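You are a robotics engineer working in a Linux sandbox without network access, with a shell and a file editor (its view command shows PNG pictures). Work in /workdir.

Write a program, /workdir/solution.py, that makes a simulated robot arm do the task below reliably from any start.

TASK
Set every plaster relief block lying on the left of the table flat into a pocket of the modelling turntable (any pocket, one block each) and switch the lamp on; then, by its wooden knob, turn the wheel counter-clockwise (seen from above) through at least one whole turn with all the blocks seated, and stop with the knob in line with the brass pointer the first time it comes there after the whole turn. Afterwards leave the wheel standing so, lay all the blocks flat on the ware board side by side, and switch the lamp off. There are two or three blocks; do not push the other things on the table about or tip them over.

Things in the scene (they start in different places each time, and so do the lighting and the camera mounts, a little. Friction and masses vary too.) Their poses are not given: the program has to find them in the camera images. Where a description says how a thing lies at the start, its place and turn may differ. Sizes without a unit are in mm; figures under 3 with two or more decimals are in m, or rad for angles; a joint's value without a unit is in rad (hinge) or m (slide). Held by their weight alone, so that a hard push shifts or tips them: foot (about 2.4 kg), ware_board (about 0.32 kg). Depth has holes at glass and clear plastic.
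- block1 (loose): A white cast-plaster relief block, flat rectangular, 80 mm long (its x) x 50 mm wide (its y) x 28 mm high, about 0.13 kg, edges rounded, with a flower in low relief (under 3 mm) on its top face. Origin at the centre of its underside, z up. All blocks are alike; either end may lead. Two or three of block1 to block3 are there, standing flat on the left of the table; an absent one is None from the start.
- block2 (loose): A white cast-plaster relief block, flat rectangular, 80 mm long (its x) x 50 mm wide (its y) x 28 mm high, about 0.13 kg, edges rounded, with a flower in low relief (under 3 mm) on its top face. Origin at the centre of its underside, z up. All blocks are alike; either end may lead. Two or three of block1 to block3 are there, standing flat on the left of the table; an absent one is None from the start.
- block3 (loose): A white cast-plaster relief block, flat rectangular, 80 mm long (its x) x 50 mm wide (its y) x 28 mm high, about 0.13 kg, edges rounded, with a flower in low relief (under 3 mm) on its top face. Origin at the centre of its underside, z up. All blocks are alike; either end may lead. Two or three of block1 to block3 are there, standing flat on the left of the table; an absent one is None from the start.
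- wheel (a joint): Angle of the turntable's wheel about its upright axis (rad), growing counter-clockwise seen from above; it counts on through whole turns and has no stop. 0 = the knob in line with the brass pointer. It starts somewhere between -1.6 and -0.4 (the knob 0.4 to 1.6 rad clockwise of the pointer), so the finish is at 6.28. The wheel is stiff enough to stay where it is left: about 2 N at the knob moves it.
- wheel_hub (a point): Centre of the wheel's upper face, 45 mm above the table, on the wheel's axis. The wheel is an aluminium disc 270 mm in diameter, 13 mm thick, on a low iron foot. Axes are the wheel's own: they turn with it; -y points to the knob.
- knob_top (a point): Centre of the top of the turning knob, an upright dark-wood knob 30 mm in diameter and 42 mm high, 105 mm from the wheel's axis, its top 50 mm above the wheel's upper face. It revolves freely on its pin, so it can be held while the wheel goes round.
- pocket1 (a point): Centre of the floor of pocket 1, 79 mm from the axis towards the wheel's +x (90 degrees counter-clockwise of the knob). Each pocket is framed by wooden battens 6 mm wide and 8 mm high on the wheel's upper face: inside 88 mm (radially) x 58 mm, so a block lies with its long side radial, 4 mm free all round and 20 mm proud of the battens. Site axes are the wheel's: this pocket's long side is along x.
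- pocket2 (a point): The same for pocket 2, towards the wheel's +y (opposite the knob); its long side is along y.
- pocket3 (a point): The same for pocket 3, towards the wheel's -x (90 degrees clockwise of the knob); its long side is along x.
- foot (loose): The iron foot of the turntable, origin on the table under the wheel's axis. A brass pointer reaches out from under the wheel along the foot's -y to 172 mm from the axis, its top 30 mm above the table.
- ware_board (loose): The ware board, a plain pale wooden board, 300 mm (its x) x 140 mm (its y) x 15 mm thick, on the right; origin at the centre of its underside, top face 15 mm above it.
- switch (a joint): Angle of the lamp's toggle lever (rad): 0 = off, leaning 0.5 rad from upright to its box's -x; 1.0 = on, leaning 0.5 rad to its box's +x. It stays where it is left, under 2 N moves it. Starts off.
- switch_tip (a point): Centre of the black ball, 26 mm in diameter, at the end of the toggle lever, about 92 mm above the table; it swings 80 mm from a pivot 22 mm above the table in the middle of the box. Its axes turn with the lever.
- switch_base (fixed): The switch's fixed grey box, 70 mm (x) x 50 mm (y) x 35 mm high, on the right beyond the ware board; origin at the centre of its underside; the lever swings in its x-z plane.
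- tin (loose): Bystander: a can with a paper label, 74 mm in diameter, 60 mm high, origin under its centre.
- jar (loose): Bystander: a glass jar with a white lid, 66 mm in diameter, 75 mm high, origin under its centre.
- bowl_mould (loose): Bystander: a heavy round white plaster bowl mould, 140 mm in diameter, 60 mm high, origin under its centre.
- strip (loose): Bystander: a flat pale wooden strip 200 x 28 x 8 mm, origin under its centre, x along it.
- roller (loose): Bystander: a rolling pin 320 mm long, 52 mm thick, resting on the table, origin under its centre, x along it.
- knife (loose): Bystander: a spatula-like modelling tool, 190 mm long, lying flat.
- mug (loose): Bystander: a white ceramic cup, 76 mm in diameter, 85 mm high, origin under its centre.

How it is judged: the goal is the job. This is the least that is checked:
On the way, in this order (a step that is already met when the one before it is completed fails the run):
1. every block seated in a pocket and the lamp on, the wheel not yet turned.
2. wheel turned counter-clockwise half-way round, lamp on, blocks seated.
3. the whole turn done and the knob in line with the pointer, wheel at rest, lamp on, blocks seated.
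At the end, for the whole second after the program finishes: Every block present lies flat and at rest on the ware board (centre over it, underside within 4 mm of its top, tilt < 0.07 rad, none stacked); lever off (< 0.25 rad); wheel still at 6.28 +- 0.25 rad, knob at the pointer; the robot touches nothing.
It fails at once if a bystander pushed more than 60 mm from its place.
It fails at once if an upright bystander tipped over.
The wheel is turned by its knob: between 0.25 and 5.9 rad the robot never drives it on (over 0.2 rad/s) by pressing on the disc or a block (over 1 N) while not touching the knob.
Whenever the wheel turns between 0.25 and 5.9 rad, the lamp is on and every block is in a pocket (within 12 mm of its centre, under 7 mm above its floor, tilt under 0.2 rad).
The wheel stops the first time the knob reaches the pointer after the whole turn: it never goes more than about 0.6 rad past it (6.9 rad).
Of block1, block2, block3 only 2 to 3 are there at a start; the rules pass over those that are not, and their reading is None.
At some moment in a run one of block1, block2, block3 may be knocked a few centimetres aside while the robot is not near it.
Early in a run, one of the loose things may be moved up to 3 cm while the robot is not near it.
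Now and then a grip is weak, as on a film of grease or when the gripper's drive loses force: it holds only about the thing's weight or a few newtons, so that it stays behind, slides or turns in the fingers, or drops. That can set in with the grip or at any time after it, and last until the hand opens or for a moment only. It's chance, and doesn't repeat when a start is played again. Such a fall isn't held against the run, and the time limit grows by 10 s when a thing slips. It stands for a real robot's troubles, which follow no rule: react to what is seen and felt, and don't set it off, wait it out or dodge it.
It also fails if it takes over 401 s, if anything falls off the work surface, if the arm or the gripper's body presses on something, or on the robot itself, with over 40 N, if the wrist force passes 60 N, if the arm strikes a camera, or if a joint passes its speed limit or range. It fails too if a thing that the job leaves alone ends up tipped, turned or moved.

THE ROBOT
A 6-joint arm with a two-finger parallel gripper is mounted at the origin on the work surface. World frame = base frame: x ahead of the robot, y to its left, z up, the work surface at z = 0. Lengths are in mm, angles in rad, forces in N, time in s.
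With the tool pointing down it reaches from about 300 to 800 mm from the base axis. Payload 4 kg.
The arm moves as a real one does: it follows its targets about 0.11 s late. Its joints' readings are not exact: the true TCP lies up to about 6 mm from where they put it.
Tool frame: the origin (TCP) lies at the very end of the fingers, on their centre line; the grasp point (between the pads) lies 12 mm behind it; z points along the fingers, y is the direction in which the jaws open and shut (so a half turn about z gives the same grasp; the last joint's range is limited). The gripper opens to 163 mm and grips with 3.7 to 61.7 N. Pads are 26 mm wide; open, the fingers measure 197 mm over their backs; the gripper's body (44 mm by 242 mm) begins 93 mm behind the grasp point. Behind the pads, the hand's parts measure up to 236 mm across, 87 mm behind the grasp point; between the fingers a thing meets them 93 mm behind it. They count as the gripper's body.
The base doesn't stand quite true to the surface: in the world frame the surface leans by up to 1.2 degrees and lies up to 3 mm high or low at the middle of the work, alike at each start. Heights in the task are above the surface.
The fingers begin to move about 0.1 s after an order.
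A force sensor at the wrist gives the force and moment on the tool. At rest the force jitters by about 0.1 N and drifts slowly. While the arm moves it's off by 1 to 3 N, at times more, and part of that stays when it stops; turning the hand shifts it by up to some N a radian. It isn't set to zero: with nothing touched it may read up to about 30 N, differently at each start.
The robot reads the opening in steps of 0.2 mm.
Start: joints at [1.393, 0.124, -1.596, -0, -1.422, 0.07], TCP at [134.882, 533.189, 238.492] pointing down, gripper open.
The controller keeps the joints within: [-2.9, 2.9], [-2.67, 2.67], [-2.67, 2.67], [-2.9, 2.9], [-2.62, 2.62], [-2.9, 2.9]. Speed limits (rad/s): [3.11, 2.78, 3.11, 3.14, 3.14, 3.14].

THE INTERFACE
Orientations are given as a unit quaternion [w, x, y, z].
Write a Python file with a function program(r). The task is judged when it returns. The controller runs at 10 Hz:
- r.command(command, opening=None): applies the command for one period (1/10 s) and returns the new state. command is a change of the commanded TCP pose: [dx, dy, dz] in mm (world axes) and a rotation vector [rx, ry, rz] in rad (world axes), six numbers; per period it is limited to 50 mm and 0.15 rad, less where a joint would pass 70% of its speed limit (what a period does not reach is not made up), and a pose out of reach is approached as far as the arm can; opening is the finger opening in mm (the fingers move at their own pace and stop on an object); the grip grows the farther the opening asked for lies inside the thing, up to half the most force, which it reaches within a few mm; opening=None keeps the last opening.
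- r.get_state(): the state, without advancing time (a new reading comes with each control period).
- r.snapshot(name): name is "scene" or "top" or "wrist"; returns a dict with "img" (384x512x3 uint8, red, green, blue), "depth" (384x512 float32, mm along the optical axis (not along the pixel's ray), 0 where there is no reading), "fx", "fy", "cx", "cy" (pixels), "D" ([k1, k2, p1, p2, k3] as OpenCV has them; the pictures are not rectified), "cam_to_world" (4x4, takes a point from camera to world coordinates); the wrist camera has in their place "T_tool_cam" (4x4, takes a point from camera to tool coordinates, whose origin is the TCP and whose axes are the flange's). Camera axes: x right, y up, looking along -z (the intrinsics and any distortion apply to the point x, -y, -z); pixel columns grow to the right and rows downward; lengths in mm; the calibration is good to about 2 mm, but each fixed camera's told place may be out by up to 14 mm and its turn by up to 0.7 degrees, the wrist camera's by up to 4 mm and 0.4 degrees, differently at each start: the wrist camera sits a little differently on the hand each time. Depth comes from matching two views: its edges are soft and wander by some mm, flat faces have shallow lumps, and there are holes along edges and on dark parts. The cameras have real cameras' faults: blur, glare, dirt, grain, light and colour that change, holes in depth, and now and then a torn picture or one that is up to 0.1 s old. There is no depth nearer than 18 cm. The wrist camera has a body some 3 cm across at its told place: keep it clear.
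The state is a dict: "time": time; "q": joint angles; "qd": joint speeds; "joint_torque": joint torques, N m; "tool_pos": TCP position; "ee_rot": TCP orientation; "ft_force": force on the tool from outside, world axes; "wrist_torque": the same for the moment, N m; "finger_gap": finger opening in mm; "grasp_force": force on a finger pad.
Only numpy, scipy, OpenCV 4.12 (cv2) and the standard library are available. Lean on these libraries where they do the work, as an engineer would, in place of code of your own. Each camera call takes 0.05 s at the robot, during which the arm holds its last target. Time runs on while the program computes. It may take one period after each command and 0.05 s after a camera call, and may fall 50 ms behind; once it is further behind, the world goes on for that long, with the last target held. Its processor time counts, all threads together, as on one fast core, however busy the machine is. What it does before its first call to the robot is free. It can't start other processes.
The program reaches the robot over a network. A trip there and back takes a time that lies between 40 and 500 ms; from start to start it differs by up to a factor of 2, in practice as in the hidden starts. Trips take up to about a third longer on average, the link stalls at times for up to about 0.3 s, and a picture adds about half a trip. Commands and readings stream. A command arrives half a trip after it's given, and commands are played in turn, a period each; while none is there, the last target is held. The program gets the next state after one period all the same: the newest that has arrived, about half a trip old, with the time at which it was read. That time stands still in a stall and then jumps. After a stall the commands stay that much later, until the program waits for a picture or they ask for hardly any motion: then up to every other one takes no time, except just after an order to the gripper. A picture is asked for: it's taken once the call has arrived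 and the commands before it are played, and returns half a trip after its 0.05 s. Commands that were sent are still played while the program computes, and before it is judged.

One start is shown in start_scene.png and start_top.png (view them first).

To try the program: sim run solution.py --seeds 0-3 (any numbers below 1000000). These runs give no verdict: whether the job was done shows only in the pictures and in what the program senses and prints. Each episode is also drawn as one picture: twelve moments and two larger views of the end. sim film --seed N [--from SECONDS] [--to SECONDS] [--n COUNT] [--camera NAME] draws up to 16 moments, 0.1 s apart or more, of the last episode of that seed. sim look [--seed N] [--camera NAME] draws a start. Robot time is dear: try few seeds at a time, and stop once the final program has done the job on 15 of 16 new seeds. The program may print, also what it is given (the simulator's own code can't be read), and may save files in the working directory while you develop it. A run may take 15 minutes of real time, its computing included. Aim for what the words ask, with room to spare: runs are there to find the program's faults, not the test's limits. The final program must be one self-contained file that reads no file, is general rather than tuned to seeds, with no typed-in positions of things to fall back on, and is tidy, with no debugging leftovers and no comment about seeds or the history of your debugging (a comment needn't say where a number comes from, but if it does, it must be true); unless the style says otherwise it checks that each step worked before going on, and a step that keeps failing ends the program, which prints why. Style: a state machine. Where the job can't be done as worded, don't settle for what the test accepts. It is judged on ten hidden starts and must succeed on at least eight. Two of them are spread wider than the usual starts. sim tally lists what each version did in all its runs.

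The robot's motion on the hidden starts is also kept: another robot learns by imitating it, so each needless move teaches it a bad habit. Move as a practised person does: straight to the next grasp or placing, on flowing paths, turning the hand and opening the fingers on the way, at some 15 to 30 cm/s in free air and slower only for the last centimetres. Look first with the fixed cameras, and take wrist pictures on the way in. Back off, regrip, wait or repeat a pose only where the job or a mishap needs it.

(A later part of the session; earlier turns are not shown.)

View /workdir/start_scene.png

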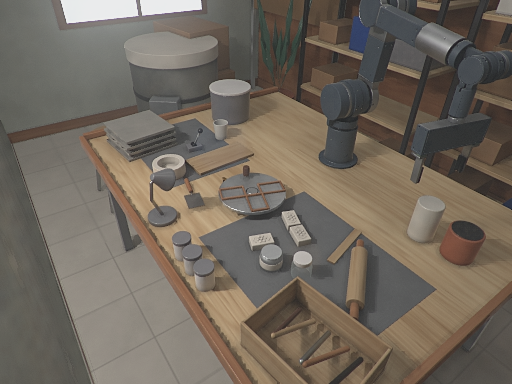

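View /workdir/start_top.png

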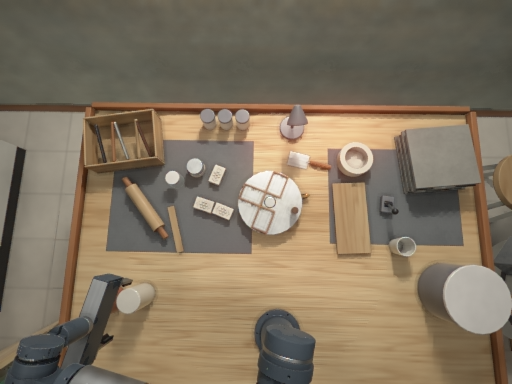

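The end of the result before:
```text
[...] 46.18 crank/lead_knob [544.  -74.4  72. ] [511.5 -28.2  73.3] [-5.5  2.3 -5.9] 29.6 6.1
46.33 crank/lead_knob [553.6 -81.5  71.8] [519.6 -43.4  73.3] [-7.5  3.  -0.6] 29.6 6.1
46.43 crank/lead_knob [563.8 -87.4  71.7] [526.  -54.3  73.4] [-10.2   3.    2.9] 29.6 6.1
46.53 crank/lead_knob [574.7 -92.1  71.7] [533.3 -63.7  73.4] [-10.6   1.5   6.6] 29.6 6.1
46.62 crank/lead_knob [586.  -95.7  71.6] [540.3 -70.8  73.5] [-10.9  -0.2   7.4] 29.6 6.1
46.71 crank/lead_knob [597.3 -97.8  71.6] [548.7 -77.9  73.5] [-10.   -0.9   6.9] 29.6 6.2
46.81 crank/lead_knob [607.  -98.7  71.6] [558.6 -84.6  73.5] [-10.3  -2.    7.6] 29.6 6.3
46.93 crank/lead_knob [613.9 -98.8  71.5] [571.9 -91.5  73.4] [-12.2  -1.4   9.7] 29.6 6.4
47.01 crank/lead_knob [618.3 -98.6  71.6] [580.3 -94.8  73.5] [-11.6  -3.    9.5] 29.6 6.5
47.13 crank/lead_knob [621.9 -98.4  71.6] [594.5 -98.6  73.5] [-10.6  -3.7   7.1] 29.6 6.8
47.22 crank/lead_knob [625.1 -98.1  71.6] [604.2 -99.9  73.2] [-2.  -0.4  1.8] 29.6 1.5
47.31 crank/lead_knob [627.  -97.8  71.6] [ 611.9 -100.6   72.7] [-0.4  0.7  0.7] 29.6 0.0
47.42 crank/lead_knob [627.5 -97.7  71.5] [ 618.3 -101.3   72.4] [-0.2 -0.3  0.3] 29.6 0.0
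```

```bash
cd /workdir; sim film --seed 1 --from 41 --to 48.5 --n 16 --camera wrist; sim film --seed 1 --from 41 --to 48.5 --n 16 --camera scene; python3 dev/t.py -2 lead | cut -c1-130
```

```text
picture: /workdir/pics/part_1_1.png
picture: /workdir/pics/part_2_1.png
41.63 crank/lead_knob [430.8 -66.   72.6] [431.7 -62.7  72.9] [-0.1 -0.3 -0.1] 31.9 0.0
41.72 crank/lead_knob [429.6 -71.3  72.7] [431.7 -63.   72.9] [-0.2 -2.1 -0.4] 29.9 1.1
41.81 crank/lead_knob [428.3 -79.9  72.7] [431.7 -63.1  72.9] [ 0.1 -1.3 -0.8] 29.6 5.8
41.92 crank/lead_knob [427.7 -90.9  72.7] [431.4 -64.3  72.9] [-0.8  3.6  3.6] 29.6 6.3
42.03 crank/lead_knob [ 428.3 -102.9   72.9] [430.5 -68.8  72.7] [-4.1  4.4 10.7] 29.6 6.4
42.10 crank/lead_knob [ 430.3 -114.6   73.1] [429.6 -73.1  72.6] [-5.   4.7 11.2] 29.6 6.6
42.17 crank/lead_knob [ 433.5 -126.1   73.3] [428.7 -78.7  72.7] [-1.8  4.  12. ] 29.6 6.6
42.28 crank/lead_knob [ 438.1 -137.2   73.5] [427.7 -91.   72.8] [ 4.8  2.3 11.4] 29.6 6.6
42.43 crank/lead_knob [ 444.1 -147.6   73.7] [ 429.1 -108.6   73.1] [5.2 3.7 6.3] 29.6 6.6
42.52 crank/lead_knob [ 451.2 -157.3   73.8] [ 431.5 -119.3   73.2] [5.9 4.4 6.6] 29.6 6.6
42.63 crank/lead_knob [ 459.3 -166.1   73.9] [ 435.7 -131.5   73.3] [4.5 3.4 5.7] 29.6 6.6
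42.72 crank/lead_knob [ 468.4 -173.9   73.9] [ 440.1 -140.4   73.4] [1.1 4.6 7.6] 29.6 6.6
42.81 crank/lead_knob [ 478.3 -180.7   74. ] [ 445.9 -149.8   73.4] [0.9 4.3 9.3] 29.6 6.5
42.93 crank/lead_knob [ 488.9 -186.3   74.1] [ 455.1 -161.5   73.5] [ 1.3  3.5 10.4] 29.6 6.5
43.03 crank/lead_knob [ 500.  -190.6   74.1] [ 463.6 -169.8   73.6] [-0.1  3.4 12. ] 29.6 6.5
43.12 crank/lead_knob [ 511.6 -193.7   74.2] [ 471.4 -175.9   73.7] [-1.5  3.3 13.4] 29.6 6.4
43.21 crank/lead_knob [ 523.4 -195.4   74.3] [ 480.5 -181.8   73.7] [-1.3  3.8 12.9] 29.6 6.4
43.32 crank/lead_knob [ 535.3 -195.8   74.3] [ 492.  -187.5   73.8] [-2.7  3.1 12.5] 29.6 6.4
43.42 crank/lead_knob [ 547.3 -194.9   74.4] [ 504.2 -191.8   73.8] [-1.2  3.9 11.9] 29.6 6.3
43.49 crank/lead_knob [ 559.  -192.5   74.4] [ 511.7 -193.9   73.9] [-0.3 10.7 13. ] 29.6 7.2
43.58 crank/lead_knob [ 570.4 -188.7   74.4] [ 521.9 -196.5   73.9] [-1.3 10.1 14.1] 29.6 7.2
43.71 crank/lead_knob [ 581.3 -183.6   74.4] [ 536.3 -197.3   73.9] [-3.7 10.3 15.5] 29.6 6.8
43.77 crank/lead_knob [ 591.5 -177.3   74.4] [ 543.2 -196.8   73.9] [-4.3  8.7 14.8] 29.6 6.6
43.80 crank/lead_knob [ 600.9 -169.9   74.4] [ 547.1 -196.4   73.8] [-2.7  8.2 11.3] 29.6 6.5
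44.01 crank/lead_knob [ 609.5 -161.6   74.3] [ 571.  -190.2   73.7] [-3.6 -0.2 11.2] 29.6 6.2
44.11 crank/lead_knob [ 617.1 -152.4   74.3] [ 579.1 -186.8   73.4] [-2.1  4.5 12.9] 29.6 6.4
44.18 crank/lead_knob [ 623.5 -142.4   74.2] [ 581.5 -185.5   73.3] [-2.8 -3.6  8.2] 29.6 6.4
44.32 crank/lead_knob [ 628.9 -131.7   74.1] [ 592.  -179.1   73.4] [-1.3 -5.7  0.9] 29.6 6.5
44.42 crank/lead_knob [ 633.  -120.6   73.9] [ 602.9 -170.6   73.3] [-0.1 -4.8  3.3] 29.6 6.5
44.52 crank/lead_knob [ 635.8 -109.    73.7] [ 611.3 -162.2   73.3] [ 0.9 -6.   1.2] 29.6 6.4
44.62 crank/lead_knob [637.4 -97.2  73.5] [ 619.6 -151.8   73.2] [ 2.1 -6.7 -0.9] 29.6 6.4
44.72 crank/lead_knob [637.5 -85.3  73.3] [ 625.  -142.3   73.1] [ 3.6 -5.2  0.2] 29.6 6.3
44.83 crank/lead_knob [636.4 -73.5  73.1] [ 630.4 -130.5   73. ] [ 3.6 -5.   0.6] 29.6 6.3
44.90 crank/lead_knob [633.8 -61.9  72.9] [ 633.4 -122.1   72.9] [ 2.7 -4.7  0.9] 29.6 6.2
45.03 crank/lead_knob [630.  -50.6  72.7] [ 636.8 -106.5   72.7] [ 3.1 -4.7 -0.4] 29.6 6.1
45.13 crank/lead_knob [624.9 -39.9  72.5] [637.9 -94.5  72.6] [-0.3 -3.2  1.7] 29.6 6.1
45.18 crank/lead_knob [618.5 -29.8  72.4] [637.9 -88.1  72.5] [-2.1 -4.   5.2] 29.6 6.1
45.30 crank/lead_knob [611.1 -20.5  72.4] [636.  -73.1  72.5] [ 3.2 -0.9 -2.2] 29.6 6.1
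45.43 crank/lead_knob [602.6 -12.1  72.2] [631.3 -56.2  72.3] [ 2.4 -1.4 -3.3] 29.6 6.0
45.49 crank/lead_knob [593.3  -4.7  72. ] [628.6 -49.4  72.2] [ 1.4 -2.2 -5.4] 29.6 6.0
45.60 crank/lead_knob [583.1   1.6  71.9] [622.4 -37.8  72.1] [ 0.  -3.4 -5.5] 29.6 6.0
45.71 crank/lead_knob [572.3   6.7  71.7] [615.1 -27.2  72. ] [-0.3 -4.1 -4.5] 29.6 6.1
45.83 crank/lead_knob [561.   10.5  71.6] [605.6 -15.8  72. ] [-1.2 -1.9 -7. ] 29.6 5.9
45.93 crank/lead_knob [549.3  13.   71.5] [596.9  -7.5  71.9] [ 0.3 -0.4 -9. ] 29.6 5.9
46.03 crank/lead_knob [537.4  14.1  71.3] [587.2  -0.6  71.8] [ 0.6 -0.9 -8.5] 29.6 5.9
46.12 crank/lead_knob [525.5  13.9  71.2] [577.7   4.8  71.7] [ 0.2 -0.7 -8.6] 29.6 5.9
46.19 crank/lead_knob [513.7  12.3  71.1] [570.4   8.   71.7] [ 1.6  0.9 -7.5] 29.6 5.9
46.33 crank/lead_knob [502.1   9.4  71. ] [554.3  12.9  71.6] [ 0.9  1.  -9.6] 29.6 5.9
46.41 crank/lead_knob [490.9   5.3  70.9] [545.5  14.5  71.6] [ 0.5  1.9 -7.8] 29.6 5.9
46.52 crank/lead_knob [480.3  -0.2  70.9] [531.7  15.4  71.5] [ 1.3  1.7 -7.6] 29.6 5.9
46.62 crank/lead_knob [470.4  -6.8  70.8] [520.9  14.8  71.5] [ 2.2  1.4 -7.9] 29.6 5.9
46.73 crank/lead_knob [461.2 -14.5  70.8] [508.2  13.4  71.5] [ 1.1  1.2 -6.8] 29.6 5.9
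46.82 crank/lead_knob [453.1 -23.2  70.8] [497.8  11.5  71.5] [-0.6  3.4 -6.4] 29.6 6.0
46.87 crank/lead_knob [445.9 -32.7  70.8] [492.3   9.7  71.5] [ 0.7  3.  -5.8] 29.6 6.0
47.00 crank/lead_knob [439.9 -43.   70.8] [478.2   2.5  71.6] [ 2.8  4.7 -5. ] 29.6 6.1
47.11 crank/lead_knob [435.1 -53.9  70.8] [467.8  -5.2  71.6] [ 0.4  5.7 -4.8] 29.6 6.1
47.23 crank/lead_knob [431.5 -65.2  70.8] [457.  -15.3  71.7] [ 0.6  6.3 -3.2] 29.6 6.1
47.33 crank/lead_knob [429.2 -77.   70.8] [449.4 -24.4  71.8] [-0.3  5.9 -2.1] 29.6 6.2
47.42 crank/lead_knob [428.3 -88.8  70.9] [443.4 -33.5  71.8] [-1.   5.6  0.4] 29.6 6.2
47.53 crank/lead_knob [ 428.8 -100.8   70.9] [437.6 -44.9  71.9] [-2.   7.4  2.2] 29.6 6.3
47.62 crank/lead_knob [ 430.6 -112.5   71. ] [434.1 -54.1  72. ] [-2.6  8.1  2.6] 29.6 6.3
47.71 crank/lead_knob [ 433.7 -124.    71.1] [431.3 -64.5  72.1] [-2.7  8.4  5.1] 29.6 6.4
47.82 crank/lead_knob [ 438.1 -135.1   71.2] [429.  -77.2  72.2] [-3.4  7.7  8.2] 29.6 6.5
47.90 crank/lead_knob [ 443.8 -145.6   71.4] [427.4 -86.8  72. ] [-6.2 11.3 14.6] 29.6 7.5
48.03 crank/lead_knob [ 450.6 -155.4   71.6] [ 428.2 -102.3   72.2] [-5.6  9.  12. ] 29.6 8.0
48.13 crank/lead_knob [ 458.4 -164.4   71.8] [ 430.7 -113.9   72.2] [-6.9  8.7 14.4] 29.6 8.0
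48.22 crank/lead_knob [ 467.3 -172.4   71.9] [ 433.9 -123.3   72.3] [-8.3  9.9 10.8] 29.6 7.9
48.33 crank/lead_knob [ 476.7 -179.2   72. ] [ 439.2 -134.9   72.3] [-8.6  9.5 13. ] 29.6 8.3
48.42 crank/lead_knob [ 485.4 -184.1   72.2] [ 445.  -144.2   72.4] [-4.1 10.2 10.5] 29.6 6.9
48.51 crank/lead_knob [ 491.8 -187.    72.3] [ 452.  -152.8   72.4] [-0.   1.5  0.5] 29.6 0.4
48.59 crank/lead_knob [ 496.  -188.7   72.2] [ 459.3 -160.7   72.4] [ 0.5 -0.2 -1.3] 29.6 0.0
48.69 crank/lead_knob [ 499.5 -189.9   72.1] [ 468.9 -169.3   72.5] [-0.2  2.2 -1.3] 29.4 0.0
```

View /workdir/pics/part_1_1.png

View /workdir/pics/part_2_1.png

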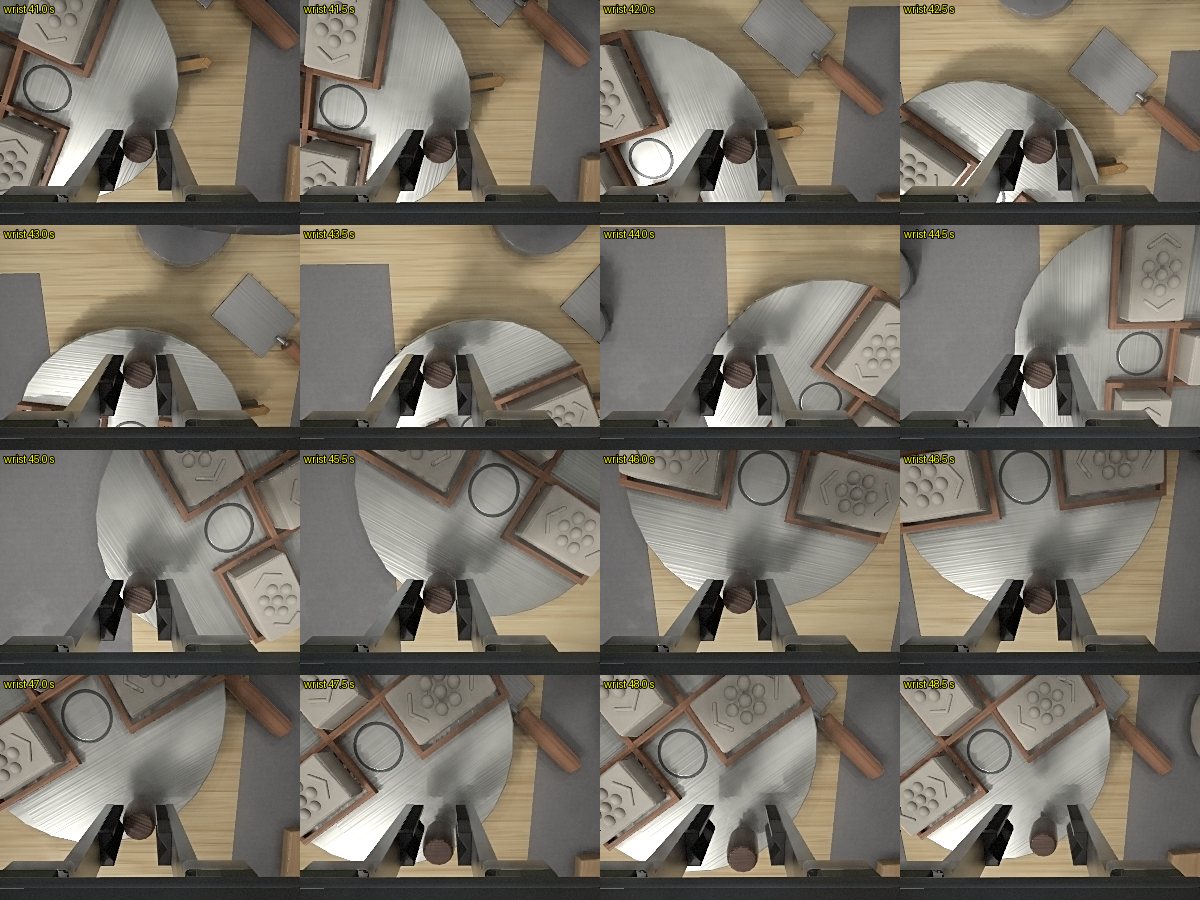

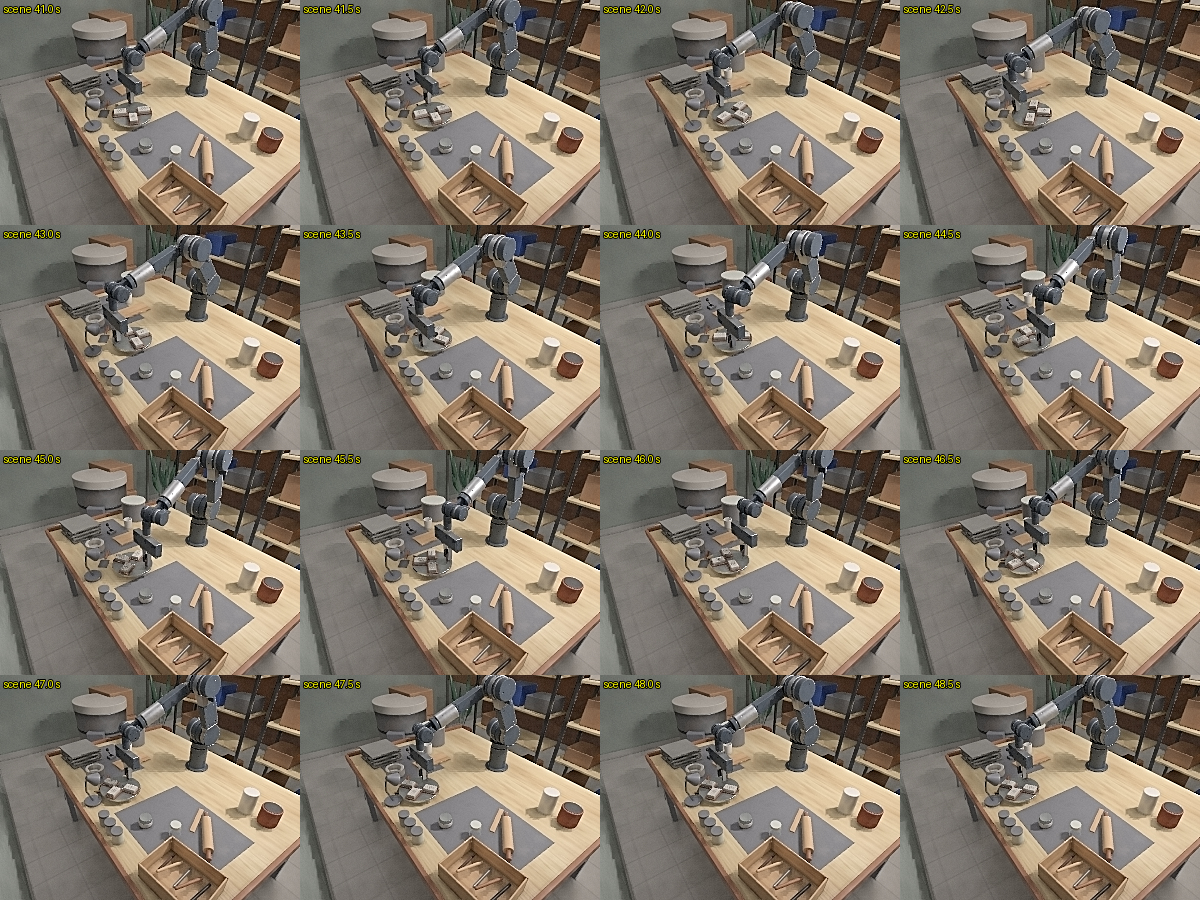

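```bash
cd /workdir; cat > dev/a.py <<'E'
from lib import *
np.set_printoptions(precision=2)
for k in (-7,-6,-5,-2,-1):
    log,pics=load(k);R=[]
    for p in pics[2:]:
        if p['name']!='wrist':continue
        v,t=view(p);xy=p['state']['tool_pos'][:2];R.append([*xy,t.lift(xy)[2]])
        if p['tag']=='crank':
            w=S.find_wheel(v,t,p['ctx']['wheel']);print(k,'cam table',np.degrees(-t.normal[:2]),'face',w and np.degrees(-w.face.normal[:2]));break
    R=np.array(R);A=np.c_[R[:,:2],np.ones(len(R))];c=np.linalg.lstsq(A,R[:,2],rcond=None)[0];print('  fit',np.degrees(c[:2]),c@[550,0,1],R[:,2]-A@c,np.ptp(R[:,0]))
E
python3 dev/a.py
PYTHONPATH=dev python3 - <<'E'
from ed import Ed
with Ed() as rep:
    rep('KNOB_GRIP_FORCE = 6.0 ','KNOB_GRIP_FORCE = 4.0 ')
    rep('''KNOB_PRESSURE = 5.0         # downwards: it keeps the foot on the table
''','')
    rep('height = max(height + 0.015 * (force[2] - KNOB_PRESSURE), lowest)','height = max(height - 0.015 * np.clip(14 - force[2], 4, 25), lowest)')
    rep('height - 10, 0.0','height - 16, 0.0')
    rep('KNOB_HEIGHT - WHEEL_HEIGHT - 20','KNOB_HEIGHT - WHEEL_HEIGHT - 17')
s=open('dev/wrap.py').read()
hook='''
def choose(j):
    if not j.turned and not j.failures: return S.State.CRANK
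    c=j.wheel.centre.copy();j.travel_over_wheel(50);v=j.look_from_wrist();w=S.find_wheel(v,j.table,j.wheel,.5)
    print('before',j.first,'circle',c,'after',w and (w.centre,w.knob),'finish',j.finish,'pointer',w and S.find_pointer(v,j.table,w,j.finish+np.arange(-.5,.5,.02)))
    return S.State.DONE
S.Job.choose=choose
lk=S.Job.lead_knob
def lead(j): j.first=j.wheel.centre.copy();j.blocks=[];return lk(j)
S.Job.lead_knob=lead
'''
open('dev/exp.py','w').write(s.replace('#HOOK',hook))
E
sim run dev/exp.py --seeds 1; python3 dev/t.py -1 lead | cut -c1-130
```

```text
-7 cam table [-0.4  -0.36] face [-0.37 -0.38]
  fit [ 0.26 -0.53] -2.1685688912075407 [-0.1   0.44  0.09 -0.29 -0.51  0.22 -0.29  0.44] 331.47355936419217
  fit [ 0.17 -0.65] -1.3996043969531171 [-0.05  0.05  0.    0.  ] 196.86447976089823
-5 cam table [-0.44 -0.52] face [-0.44 -0.5 ]
  fit [ 0.17 -0.62] -1.8376776354920088 [ 0.03  0.18  0.24  0.03 -0.36 -0.26 -0.19  0.33] 216.53700480256913
-2 cam table [-0.31 -0.71] face [-0.36 -0.69]
  fit [ 0.31 -0.62] -2.9333818878584994 [-0.4  -0.05  0.23  0.13  0.24 -0.   -0.13 -0.02] 146.26552245939325
-1 cam table [-0.43 -0.52] face [-0.45 -0.51]
  fit [ 0.19 -0.62] -1.844929155000896 [ 0.06  0.14  0.22 -0.07 -0.32 -0.22 -0.17  0.35] 216.05532196029736
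seed 1: ran (16.82 s, 0.07 s of it while the program computed)
  peaks (forces smoothed over 0.04 s; joint_speed as a share of its limit): {'wrist_N': 15.84, 'joint_speed': 0.2}
  printed:
       0.0 s  found 3 blocks, the wheel, the board and the switch
      13.6 s  the knob stands at the pointer
    before [610.875   5.625] circle [610.93772366   5.75382789] after (array([609.37522366,   5.31632789]), 4.834092653589786) finish 4.877842653589786 pointer 4.891592653589786
    data/r1799220143_32213.pkl
seed 1 drawn, picture: /workdir/pics/film_20_1.png
1 run
6.68 crank/lead/lead_knob [569.8 -90.6  77.2] [567.  -89.4  77.6] [-0.7 -0.1  0. ] 31.1 0.0
6.72 crank/lead/lead_knob [574.8 -92.6  77.2] [567.  -89.3  77.6] [-0.5  3.1  0.6] 30.1 1.6
6.87 crank/lead/lead_knob [582.9 -95.2  77. ] [567.  -89.3  77.6] [0.2 6.  0.8] 29.6 5.5
6.98 crank/lead/lead_knob [593.6 -97.5  76.7] [567.9 -89.5  77.1] [-4.2  1.7 11.2] 29.6 5.6
7.07 crank/lead/lead_knob [605.4 -98.8  76.6] [571.3 -90.9  77.1] [-3.8 -0.7  9.5] 29.6 5.7
7.19 crank/lead/lead_knob [617.2 -98.8  76.4] [579.9 -94.   77.1] [-5.3 -0.6 10.5] 29.6 5.8
7.26 crank/lead/lead_knob [629.  -97.4  76.3] [586.5 -95.9  77.1] [-4.9 -2.8 11.8] 29.6 5.8
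7.38 crank/lead/lead_knob [640.6 -94.8  76.1] [600.9 -98.4  76.8] [-4.7 -3.4 12. ] 29.6 6.0
7.47 crank/lead/lead_knob [651.7 -90.9  75.9] [611.9 -99.3  76.6] [-3.1  7.1 15.3] 29.6 6.4
7.58 crank/lead/lead_knob [662.4 -85.6  75.7] [623.3 -99.5  76.2] [-4.6  8.2 11.8] 29.6 6.3
7.68 crank/lead/lead_knob [672.3 -79.1  75.5] [635.4 -97.7  75.7] [-5.3  3.  11.2] 29.6 5.7
7.78 crank/lead/lead_knob [681.5 -71.6  75.4] [646.7 -94.7  75.4] [-5.7  1.2 11.7] 29.6 5.6
7.88 crank/lead/lead_knob [689.8 -63.1  75.2] [656.8 -90.7  75.4] [-4.5  1.1 10.5] 29.6 5.5
7.98 crank/lead/lead_knob [697.1 -53.7  75. ] [668.3 -84.6  75.3] [-3.6 -1.7 11.6] 29.6 5.4
8.09 crank/lead/lead_knob [703.3 -43.7  74.8] [678.9 -77.2  75.3] [-2.2 -2.9 10.1] 29.6 5.4
8.16 crank/lead/lead_knob [708.4 -32.9  74.6] [685.  -71.9  75.2] [-0.1 -4.4  9.8] 29.6 5.4
8.29 crank/lead/lead_knob [712.2 -21.7  74.4] [695.8 -60.2  75.1] [-0.7 -4.1 10.8] 29.6 5.4
8.38 crank/lead/lead_knob [714.7 -10.2  74.2] [702.1 -51.3  75. ] [ 1.3 -5.4 10.8] 29.6 5.3
8.49 crank/lead/lead_knob [716.    1.6  74. ] [708.4 -40.   74.9] [ 3.5 -4.4  8.1] 29.6 5.2
8.59 crank/lead/lead_knob [715.9  13.4  73.8] [712.8 -28.9  74.8] [ 3.5 -3.8  8.2] 29.6 5.1
8.68 crank/lead/lead_knob [714.5  25.2  73.6] [715.8 -18.3  74.6] [ 5.  -4.   7.7] 29.6 5.0
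8.77 crank/lead/lead_knob [711.8  36.7  73.4] [717.2  -8.5  74.4] [ 4.5 -4.1  7. ] 29.6 4.4
8.88 crank/lead/lead_knob [707.8  47.8  73.3] [717.1   5.3  73.7] [ 2.2 -3.5  5. ] 29.6 3.5
8.98 crank/lead/lead_knob [702.5  58.4  73.1] [716.4  17.3  73.6] [ 0.  -3.7  5.1] 29.6 3.6
9.08 crank/lead/lead_knob [696.   68.4  72.9] [713.9  29.7  72.9] [ 2.8 -2.7  5.8] 29.6 3.5
9.13 crank/lead/lead_knob [688.4  77.5  72.7] [712.   35.6  72.6] [ 2.1 -1.4  6.9] 29.6 3.5
9.28 crank/lead/lead_knob [679.9  85.8  72.6] [705.6  51.3  72.4] [ 2.9 -1.   5.7] 29.6 3.5
9.39 crank/lead/lead_knob [670.5  93.   72.5] [698.6  63.2  72.3] [ 2.4 -1.1  4.3] 29.6 3.5
9.49 crank/lead/lead_knob [660.3  99.1  72.3] [691.3  72.6  72.2] [ 2.6 -0.1  4.1] 29.6 3.6
9.58 crank/lead/lead_knob [649.5 104.   72.2] [683.8  80.5  72.1] [2.9 0.9 6.6] 29.6 3.6
9.68 crank/lead/lead_knob [638.2 107.7  72.2] [675.4  87.5  72. ] [ 3.6 -0.3  4.6] 29.6 3.6
9.77 crank/lead/lead_knob [626.6 110.1  72.1] [666.4  93.6  71.9] [3.2 0.3 5.9] 29.6 3.6
9.84 crank/lead/lead_knob [614.8 111.2  72. ] [658.6  97.9  71.8] [ 3.2 -0.2  6. ] 29.6 3.7
9.96 crank/lead/lead_knob [602.9 110.9  72. ] [645.8 103.2  71.8] [2.  1.  4.2] 29.6 3.7
10.05 crank/lead/lead_knob [591.2 109.2  71.9] [635.3 106.2  71.7] [4.2 1.4 5.7] 29.6 3.7
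10.15 crank/lead/lead_knob [579.7 106.3  71.9] [623.6 108.2  71.7] [2.5 0.9 5.9] 29.6 3.7
10.28 crank/lead/lead_knob [568.6 102.1  71.9] [607.7 108.8  71.7] [3.5 0.3 4.9] 29.6 3.7
10.38 crank/lead/lead_knob [558.   96.6  71.9] [595.9 107.6  71.7] [2.7 1.2 4.6] 29.6 3.8
10.48 crank/lead/lead_knob [548.1  90.   71.9] [584.3 105.1  71.7] [3.2 0.7 4.3] 29.6 3.8
10.57 crank/lead/lead_knob [539.1  82.3  71.9] [574.6 102.6  71.7] [ 4.7 -5.9  3. ] 29.6 5.2
10.67 crank/lead/lead_knob [531.   73.5  71.9] [563.9  99.1  71.8] [ 3.4 -3.5  3.4] 29.6 4.9
10.78 crank/lead/lead_knob [524.   64.   71.8] [552.9  93.   71.8] [ 2.8 -0.2  3.2] 29.6 4.7
10.88 crank/lead/lead_knob [518.   53.7  71.8] [543.3  86.   71.9] [1.5 1.  5.1] 29.6 4.7
10.98 crank/lead/lead_knob [513.2  42.8  71.8] [533.8  77.2  71.9] [0.7 2.6 7.2] 29.6 4.7
11.08 crank/lead/lead_knob [509.7  31.5  71.8] [526.  68.  72.] [-3.3  3.8  9.1] 29.6 4.8
11.17 crank/lead/lead_knob [507.4  19.9  71.9] [520.4  59.7  72. ] [-3.4  4.7  8.9] 29.6 4.8
11.28 crank/lead/lead_knob [506.4   8.1  71.9] [514.   47.4  72.1] [-4.4  6.4 10.2] 29.6 4.9
11.38 crank/lead/lead_knob [506.8  -3.8  72. ] [510.1  37.2  72. ] [-3.8  4.3  9.3] 29.6 4.8
11.49 crank/lead/lead_knob [508.5 -15.5  72. ] [506.8  23.7  71.9] [-4.9  3.3  8.6] 29.6 4.8
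11.57 crank/lead/lead_knob [511.5 -27.   72. ] [505.6  13.9  71.9] [-5.   2.8  8.7] 29.6 4.8
11.69 crank/lead/lead_knob [515.8 -38.   72. ] [505.4   0.2  71.9] [-4.7  2.7  8.7] 29.6 4.8
11.78 crank/lead/lead_knob [521.4 -48.5  72. ] [506.3 -10.6  71.9] [1.3 3.8 8.8] 29.6 4.8
11.86 crank/lead/lead_knob [528.1 -58.3  71.9] [508.  -19.2  72.1] [-1.3  3.3  8.2] 29.6 4.7
11.93 crank/lead/lead_knob [535.9 -67.3  71.9] [510.3 -26.7  72. ] [-3.7  1.8 10. ] 29.6 4.7
12.06 crank/lead/lead_knob [544.7 -75.3  71.8] [516.5 -41.2  71.7] [-3.4  2.2  9. ] 29.6 4.7
12.12 crank/lead/lead_knob [554.3 -82.3  71.7] [520.3 -48.1  71.6] [-3.4  1.5  8.5] 29.6 4.7
12.28 crank/lead/lead_knob [564.6 -88.2  71.6] [530.8 -62.3  71.4] [-4.6  1.5  8.6] 29.6 4.7
12.38 crank/lead/lead_knob [575.5 -92.9  71.5] [539.1 -70.7  71.3] [-5.2 -1.1  8.5] 29.6 4.6
12.49 crank/lead/lead_knob [586.9 -96.3  71.4] [549.8 -79.3  71.1] [-6.5 -1.7  8.9] 29.6 4.5
12.58 crank/lead/lead_knob [598.2 -98.4  71.2] [559.  -85.   70.9] [-4.5 -1.8  7. ] 29.6 4.2
12.69 crank/lead/lead_knob [608.  -99.2  71.1] [570.6 -90.5  70.5] [-5.3 -2.2  6.1] 29.6 3.3
12.77 crank/lead/lead_knob [614.8 -99.3  70.9] [578.9 -93.4  70.3] [-5.9 -4.6  6.7] 29.6 3.7
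12.85 crank/lead/lead_knob [619.3 -99.1  70.8] [588.5 -96.1  70.2] [-4.6 -4.6  6.5] 29.6 4.1
12.97 crank/lead/lead_knob [622.9 -98.9  70.6] [602.3 -98.5  70.3] [-3.1 -5.6  8.9] 29.6 4.2
13.04 crank/lead/lead_knob [626.  -98.6  70.5] [608.4 -99.   70.2] [-3.2 -1.7  8.5] 29.6 3.7
13.18 crank/lead/lead_knob [628.  -98.3  70.4] [616.2 -99.4  69.9] [-2.9 10.4 10.1] 29.6 5.7
13.28 crank/lead/lead_knob [628.5 -98.   70.3] [619.7 -99.5  69.9] [-2.6  8.4  8.1] 29.6 5.3
```

```bash
cd /workdir; python3 dev/t.py -2 seat 7.5 10; python3 dev/t.py -2 pick 3 6;cat > dev/a.py <<'E'
from lib import *
log,pics=load(-2);verbose()
sheet(pics[2:10])
for p in pics[2:8]:
    v,t=view(p);c=p['ctx'];print(p['tag'],p['state']['time'],p['state']['tool_pos'],p['state']['qd']*100,t.lift(p['state']['tool_pos']))
    if p['tag']=='seat':w=S.find_wheel(v,t,c['wheel']);print(t.height(w.face.point))
    if p['tag']=='pick':print([(b.centre,t.height(b.centre)) for b in S.find_blocks(v,t,p['state']['tool_pos'],100)])
E
python3 dev/a.py
```

View /workdir/dev/m.png

```text
7.58 travel_to_look/travel/follow [628.6  42.9 116.1] [612.8  61.3 113.9] [-0.6 -0.6 -1.4] 49.9 30.8
7.68 travel_to_look/travel/follow [629.   42.5 116.2] [621.3  51.4 115.8] [ 0.1 -2.2 -0.7] 49.9 30.8
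7.78 look_from_wrist/picture/hold [629.   42.5 116.2] [626.   45.9 116.4] [-0.1 -1.3 -0.4] 49.9 30.9
7.88 look_from_wrist/picture/hold [629.   42.5 116.2] [628.   43.6 116.5] [ 0.   0.1 -1.5] 49.9 30.8
8.36 n/lower_block/descend/follow [630.2  45.1 114.3] [628.9  42.9 116.8] [-0.1 -0.1 -1.4] 49.9 30.9
8.47 n/lower_block/descend/follow [632.6  50.3 110.6] [628.9  42.9 116.5] [-0.  -0.1 -1.4] 49.9 30.8
8.57 n/lower_block/descend/follow [636.6  59.  104.4] [629.2  42.9 116.2] [-0.3  0.1 -1.3] 49.9 30.8
8.66 n/lower_block/descend/follow [641.2  69.   95.4] [630.2  43.5 114.7] [-0.8 -0.5 -1.4] 49.9 13.0
8.74 n/lower_block/descend/follow [644.1  75.4  84.2] [632.1  47.  111.6] [-0.3 -1.4 -1.8] 49.9 12.9
8.86 n/lower_block/descend/follow [644.9  77.1  74.7] [636.5  55.8 105.1] [-0.2 -1.5 -0.6] 49.9 12.9
8.96 n/lower_block/descend/follow [644.9  77.1  68.5] [640.5  65.3  97.5] [-0.7  0.1 -0.8] 49.9 12.9
9.06 n/lower_block/descend/follow [644.8  77.   64.3] [644.   73.5  86.7] [ 1.8 -0.2 -2.1] 49.9 12.9
9.12 n/lower_block/descend/follow [644.8  76.9  60.8] [644.6  76.   80. ] [-0.6  0.4 -1.8] 49.9 12.9
9.26 n/lower_block/descend/follow [644.8  76.9  57.8] [646.4  77.5  70.6] [ 0.6  0.2 -1.1] 49.9 12.9
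9.37 n/lower_block/descend/follow [644.8  76.9  55.9] [646.   77.5  66.4] [-0.2 -0.5 -1.1] 49.9 12.9
9.47 n/lower_block/descend/follow [644.7  76.9  55.4] [645.6  77.5  63. ] [-0.4  0.4 -1.4] 49.9 12.9
9.56 seat/set_down/release/hold [644.7  76.9  55.4] [645.4  77.5  59.8] [0.3 0.9 0.3] 49.9 12.9
9.66 seat/set_down/release/hold [644.7  76.9  55.4] [645.6  77.5  58.6] [-3.3 -0.8 26.6] 49.9 12.8
9.74 seat/set_down/release/hold [644.7  76.9  55.4] [645.6  77.5  58.6] [-4.6 -1.1 27.9] 49.9 12.8
3.05 travel_to_look/travel/follow [436.  269.1  98. ] [425.5 275.4 102.3] [ 0.3 -1.2 -1.1] 65.9 0.0
3.16 look_from_wrist/picture/hold [436.  269.1  98. ] [431.5 270.4  99.6] [ 1.  -0.3 -0.2] 65.9 0.0
3.26 look_from_wrist/picture/hold [436.  269.1  98. ] [434.4 268.9  98.8] [ 0.8  0.5 -0.4] 65.9 0.0
3.79 pick/descend/follow [434.6 270.5  95.3] [435.9 269.2  98.4] [ 0.2  0.6 -0.1] 65.9 0.0
3.88 pick/descend/follow [431.8 273.3  89.8] [436.  269.1  98.3] [ 0.1  0.6 -0.3] 65.9 0.0
3.98 pick/descend/follow [427.5 277.6  80.4] [436.3 269.3  98. ] [-0.3  0.6 -0.5] 65.9 0.0
4.07 pick/descend/follow [424.3 280.6  65.9] [436.5 270.6  96.5] [0.6 0.5 0.4] 65.9 0.0
4.17 pick/descend/follow [423.3 281.4  49.5] [434.2 275.   91. ] [0.8 0.1 0.9] 65.9 0.0
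4.29 pick/descend/follow [423.2 281.1  35.8] [428.6 279.5  77.7] [0.9 0.4 1. ] 65.9 0.0
4.38 pick/descend/follow [423.2 280.9  26.2] [425.  281.5  64.3] [1.  0.3 2.1] 65.9 0.0
4.48 pick/descend/follow [423.2 280.8  20.1] [422.5 281.3  46.5] [-0.1  0.9  0.3] 65.9 0.0
4.58 pick/descend/follow [423.1 280.7  15.9] [421.8 280.5  34.5] [ 0.7 -0.5  0.3] 65.9 0.0
4.67 pick/descend/follow [423.1 280.6  12.5] [422.4 281.   28.1] [ 0.9 -0.4 -0.7] 65.9 0.0
4.78 pick/descend/follow [423.1 280.6   9.5] [423.  281.4  21.8] [ 0.5 -0.   0. ] 65.9 0.0
4.88 pick/descend/follow [423.1 280.5   7.6] [423.  281.3  17.3] [0.7 0.3 0.2] 65.9 0.0
4.98 pick/descend/follow [423.1 280.5   7.1] [423.1 281.4  13.6] [-0.2 -0.2  0.6] 65.9 0.0
5.09 pick/grip/hold [423.1 280.5   7.1] [423.  281.3  10.4] [-0.   0.5  0.2] 65.9 0.0
5.18 pick/grip/hold [423.1 280.5   7.1] [422.8 281.2   8.3] [0.4 0.4 0.4] 65.9 0.0
5.28 pick/grip/hold [423.1 280.5   7.1] [422.7 281.1   7.5] [0.4 0.4 0. ] 65.9 0.0
5.38 pick/grip/hold [423.1 280.5   7.1] [422.8 281.1   7.4] [ 0.2  0.4 -0.1] 56.6 0.0
pick 3.6083 [435.9 269.2  98.6] [-0.   0.7  0.2  0.1 -0.2  0. ] [435.9 269.2  -5.1]
    m 16 [485.8 355.9] 1.936 ag 0.98 seen 0.89
    m 61 [423.2 280.8] 2.002 ag 0.93 seen 0.76
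    m 3 [445.  227.1] 0.667 ag 0.22 seen 0.57
    m 116 [435.9 194.8] 1.881 ag 0.96 seen 0.68
[(array([423.2, 280.8,  22.6]), np.float64(27.80112774941554)), (array([435.9, 194.8,  24.3]), np.float64(27.848256965455985)), (array([485.8, 355.9,  20.6]), np.float64(27.561697672406243))]
seat 8.2417 [628.8  42.9 116.9] [ 0.2  0.4  0.5  0.3  0.1 -0. ] [628.8  42.9  -1.9]
    m 289 [610.2   3.6] 0.000 ag 0.98 seen 0.45
    m 9 [611.2   5.1] -2.008 ag 0.97 seen 0.41
44.863361720977956
pick 12.25 [443.5 159.3  98. ] [-0.2 -0.5 -0.5 -0.1  0.   0.1] [443.5 159.3  -3.7]
    m 41 [435. 194.] 1.914 ag 0.97 seen 0.83
[(array([435. , 194. ,  23.5]), np.float64(27.76674004244148))]
seat 17.3417 [507.8  53.8 116.2] [-0.1  0.4  0.3 -0.1 -0.2 -0.1] [507.8  53.8  -2.6]
    m 289 [613.4   6. ] 0.000 ag 0.99 seen 0.25
    m 9 [612.    5.3] -2.003 ag 0.92 seen 0.29
44.912570763108064
pick 21.6833 [469.8 386.5  98.7] [ 0.   0.5  0.3 -0.   0.1 -0.2] [469.8 386.5  -6.6]
    m 39 [489.1 356.7] 1.969 ag 0.97 seen 0.82
[(array([489.1, 356.7,  21.6]), np.float64(27.63511239187543))]
seat 26.65 [651.9 -12.6 119.2] [ 0.3  0.8  0.6  0.5 -0.1 -0.1] [651.9 -12.6  -1.6]
    m 289 [610.3   6.1] 0.000 ag 0.99 seen 0.40
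    m 9 [611.4   6.3] -2.020 ag 0.99 seen 0.29
44.96712206815901
```

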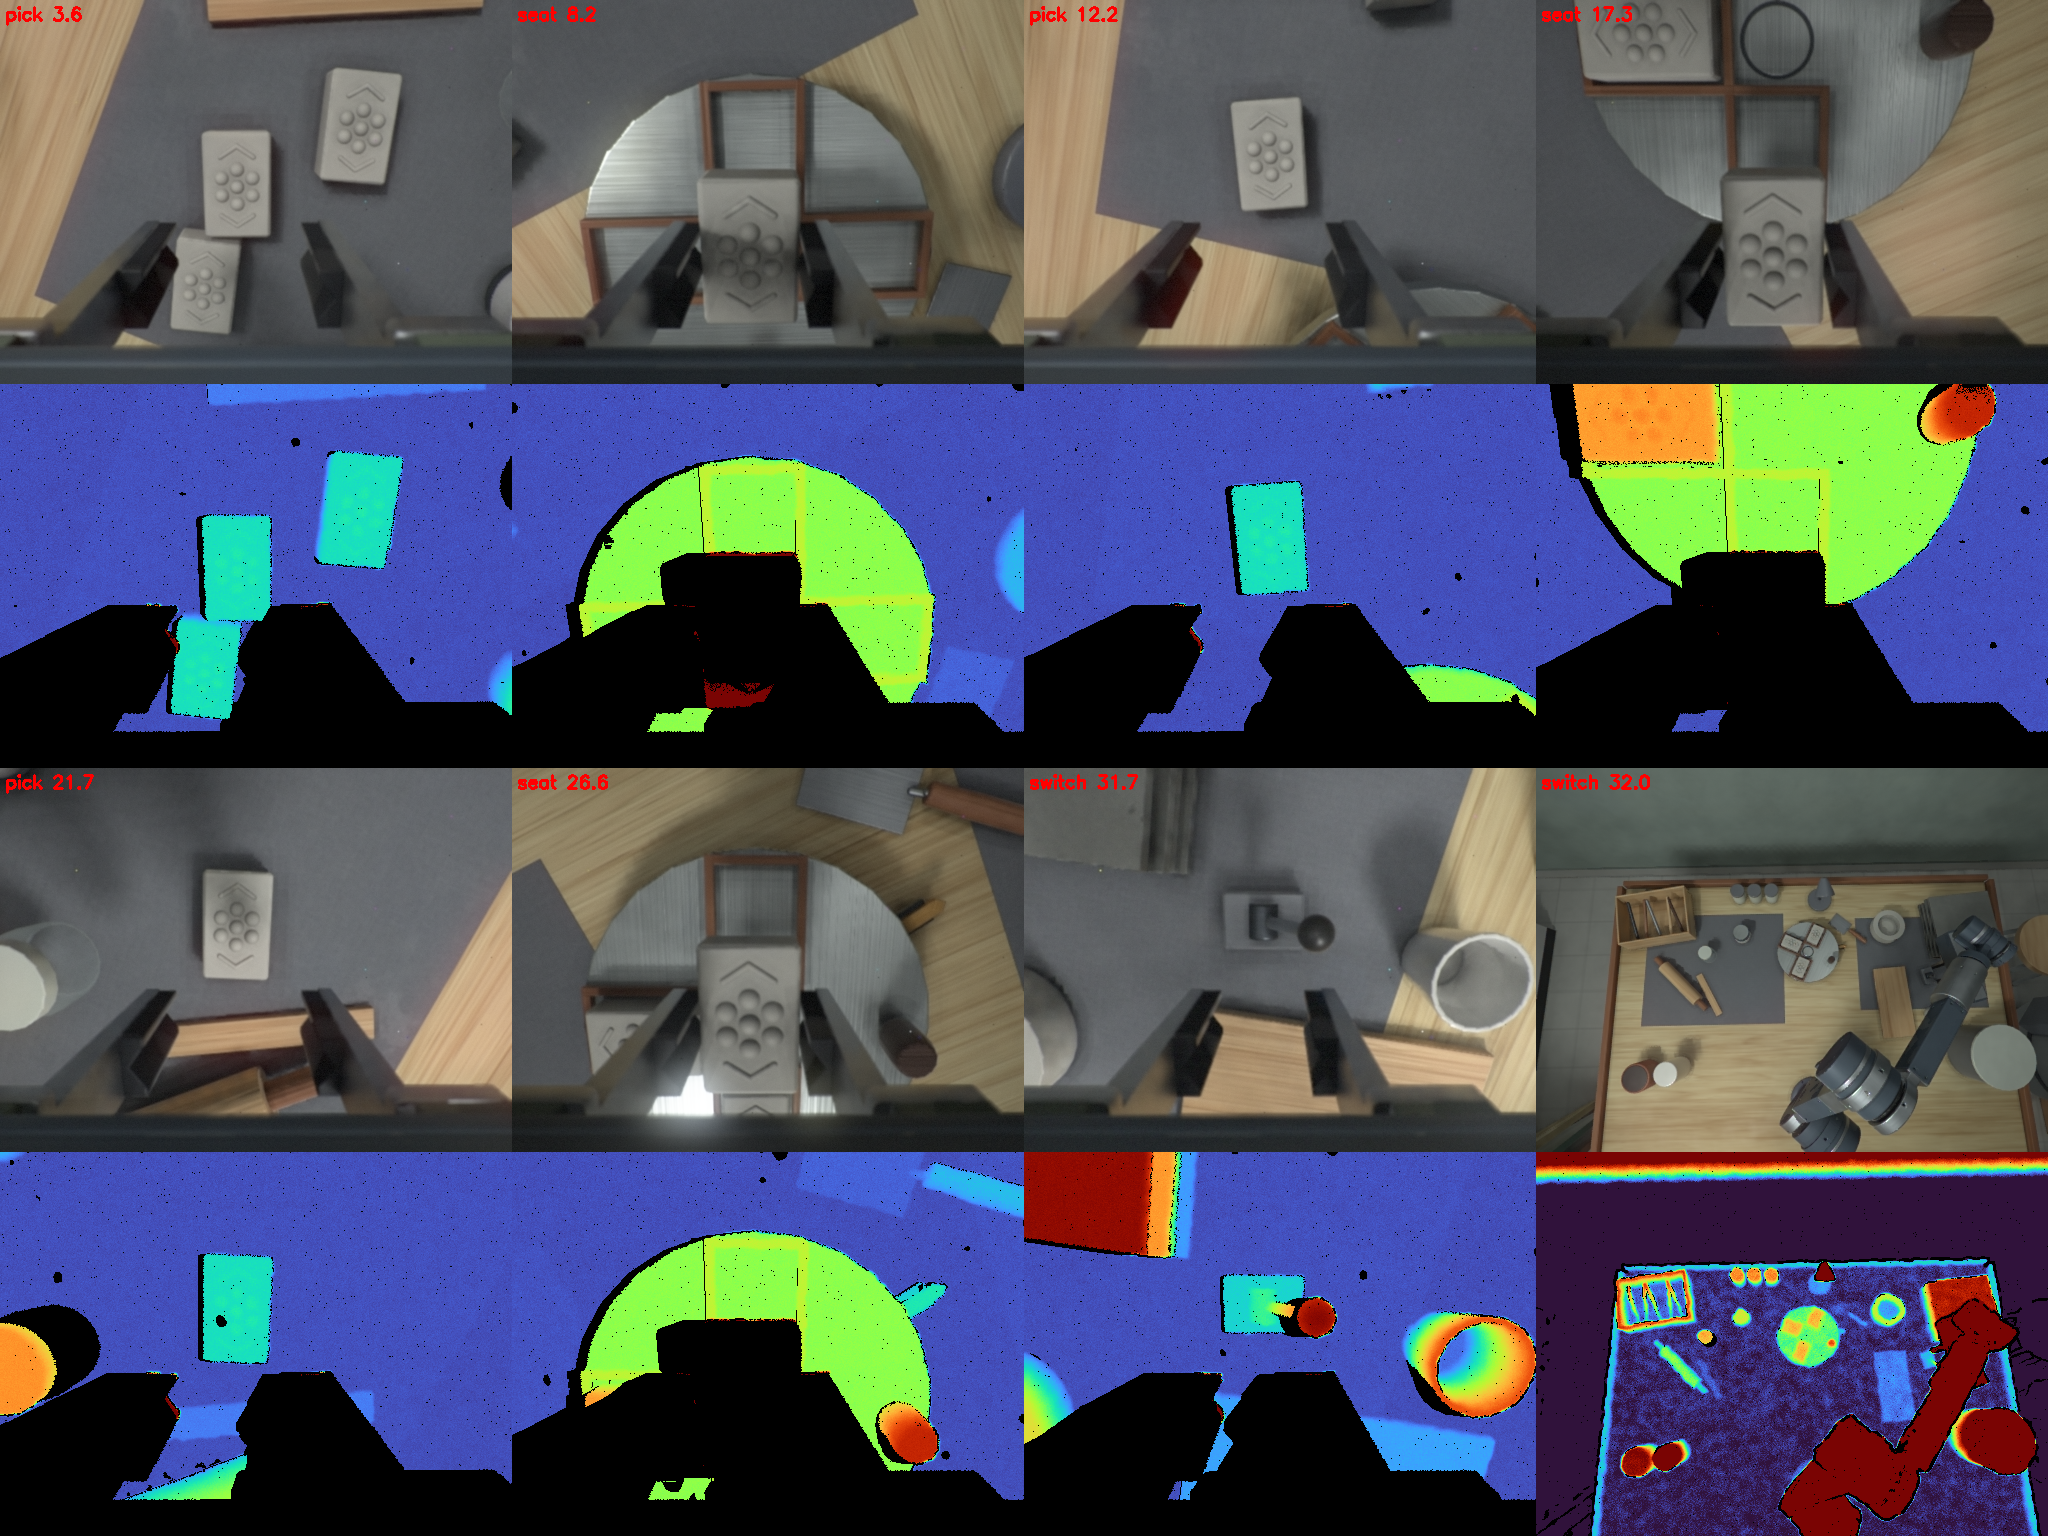

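```bash
cd /workdir; python3 dev/t.py -2 '' 5.2 6.4; python3 dev/t.py -2 '' 9.6 10.4;  python3 dev/t.py -2 '' 13.8 15
```

```text
5.28 pick/grip/hold [423.1 280.5   7.1] [422.7 281.1   7.5] [0.4 0.4 0. ] 65.9 0.0
5.38 pick/grip/hold [423.1 280.5   7.1] [422.8 281.1   7.4] [ 0.2  0.4 -0.1] 56.6 0.0
5.47 travel_to_look/travel/follow [423.1 280.5  10.2] [422.9 281.1   7.4] [-0.5  1.2  1.4] 49.9 30.8
5.58 travel_to_look/travel/follow [423.1 280.5  15.6] [423.  281.    7.4] [-0.1  1.3  1.4] 49.9 30.8
5.67 travel_to_look/travel/follow [423.1 280.5  24.5] [423.1 280.8   7.4] [-0.3  1.4  1.5] 49.9 30.8
5.78 travel_to_look/travel/follow [423.2 280.4  36.7] [422.6 280.2   8.1] [ 0.5  0.8 -2.2] 49.9 30.7
5.88 travel_to_look/travel/follow [426.  277.2  49.7] [421.5 279.1  11.9] [ 0.2  0.3 -1.8] 49.9 30.7
5.99 travel_to_look/travel/follow [433.2 268.9  59.6] [420.7 278.5  20.9] [-1.1 -0.8 -2. ] 49.9 30.8
6.08 travel_to_look/travel/follow [444.  256.4  66.1] [421.8 278.9  32. ] [ 1.2 -0.1 -1.3] 49.9 30.7
6.18 travel_to_look/travel/follow [457.7 240.6  70.1] [425.2 277.7  46.2] [-0.1  1.4 -0.6] 49.9 30.8
6.27 travel_to_look/travel/follow [472.6 223.3  74.1] [430.6 273.3  56.7] [-0.1  1.2  0.5] 49.9 30.7
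6.37 travel_to_look/travel/follow [487.8 205.7  78.2] [440.1 262.8  65. ] [-1.1  1.6 -2.1] 49.9 30.7
9.66 seat/set_down/release/hold [644.7  76.9  55.4] [645.6  77.5  58.6] [-3.3 -0.8 26.6] 49.9 12.8
9.74 seat/set_down/release/hold [644.7  76.9  55.4] [645.6  77.5  58.6] [-4.6 -1.1 27.9] 49.9 12.8
9.82 travel_to_look/travel/follow [644.7  76.9  58.3] [645.8  77.6  57.8] [ 0.6 -0.5  0.4] 53.1 0.0
9.93 travel_to_look/travel/follow [644.7  76.9  63.4] [645.2  77.5  56.2] [0.2 0.2 0. ] 64.7 0.0
10.04 travel_to_look/travel/follow [644.7  76.9  71.1] [644.9  77.4  55.7] [ 0.1 -0.2  0. ] 65.9 0.0
10.12 travel_to_look/travel/follow [643.2  77.5  80.6] [644.9  77.4  55.7] [0.4 0.  0.3] 65.9 0.0
10.26 travel_to_look/travel/follow [635.7  80.6  87.8] [642.1  76.9  58.3] [ 0.5 -0.4  0.2] 65.9 0.0
10.36 travel_to_look/travel/follow [623.7  85.5  91.8] [641.9  76.8  65.9] [ 0.9 -0.4  0.1] 65.9 0.0
13.85 pick/grip/hold [434.9 193.7   8. ] [434.6 194.2   9.5] [ 0.6  0.5 -0.9] 65.9 0.0
13.97 pick/grip/hold [434.9 193.7   8. ] [434.6 193.9   8.3] [ 0.1  0.4 -0.2] 65.9 0.0
14.05 pick/grip/hold [434.9 193.7   8. ] [434.8 193.8   8.2] [0.3 0.3 0. ] 59.3 0.0
14.17 travel_to_look/travel/follow [434.9 193.7  11.2] [434.9 193.8   8.2] [-0.5  0.8  1.5] 49.9 30.8
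14.26 travel_to_look/travel/follow [434.9 193.7  16.7] [434.9 193.8   8.3] [-0.6  0.7  1.5] 49.9 30.8
14.30 travel_to_look/travel/follow [434.9 193.7  25.3] [434.9 193.8   8.3] [-0.6  0.9  1.5] 49.9 30.8
14.45 travel_to_look/travel/follow [435.  193.5  36.2] [434.7 193.7   8.7] [ 0.   1.2 -1.6] 49.9 30.8
14.57 travel_to_look/travel/follow [436.2 191.2  45.9] [432.9 192.6  13.2] [-0.2  0.9 -2.1] 49.9 30.8
14.63 travel_to_look/travel/follow [438.4 187.   53.3] [432.2 192.2  18.1] [ 0.2  0.8 -1.7] 49.9 30.8
14.75 travel_to_look/travel/follow [441.5 181.1  59.6] [433.4 192.4  30.9] [ 0.8  0.3 -2. ] 49.9 30.8
14.83 travel_to_look/travel/follow [445.2 174.   65. ] [435.5 192.2  41.1] [ 0.3  0.5 -0.7] 49.9 30.8
14.96 travel_to_look/travel/follow [449.2 166.2  69.3] [438.6 188.6  52.7] [-0.6 -0.6 -1.5] 49.9 30.8
```

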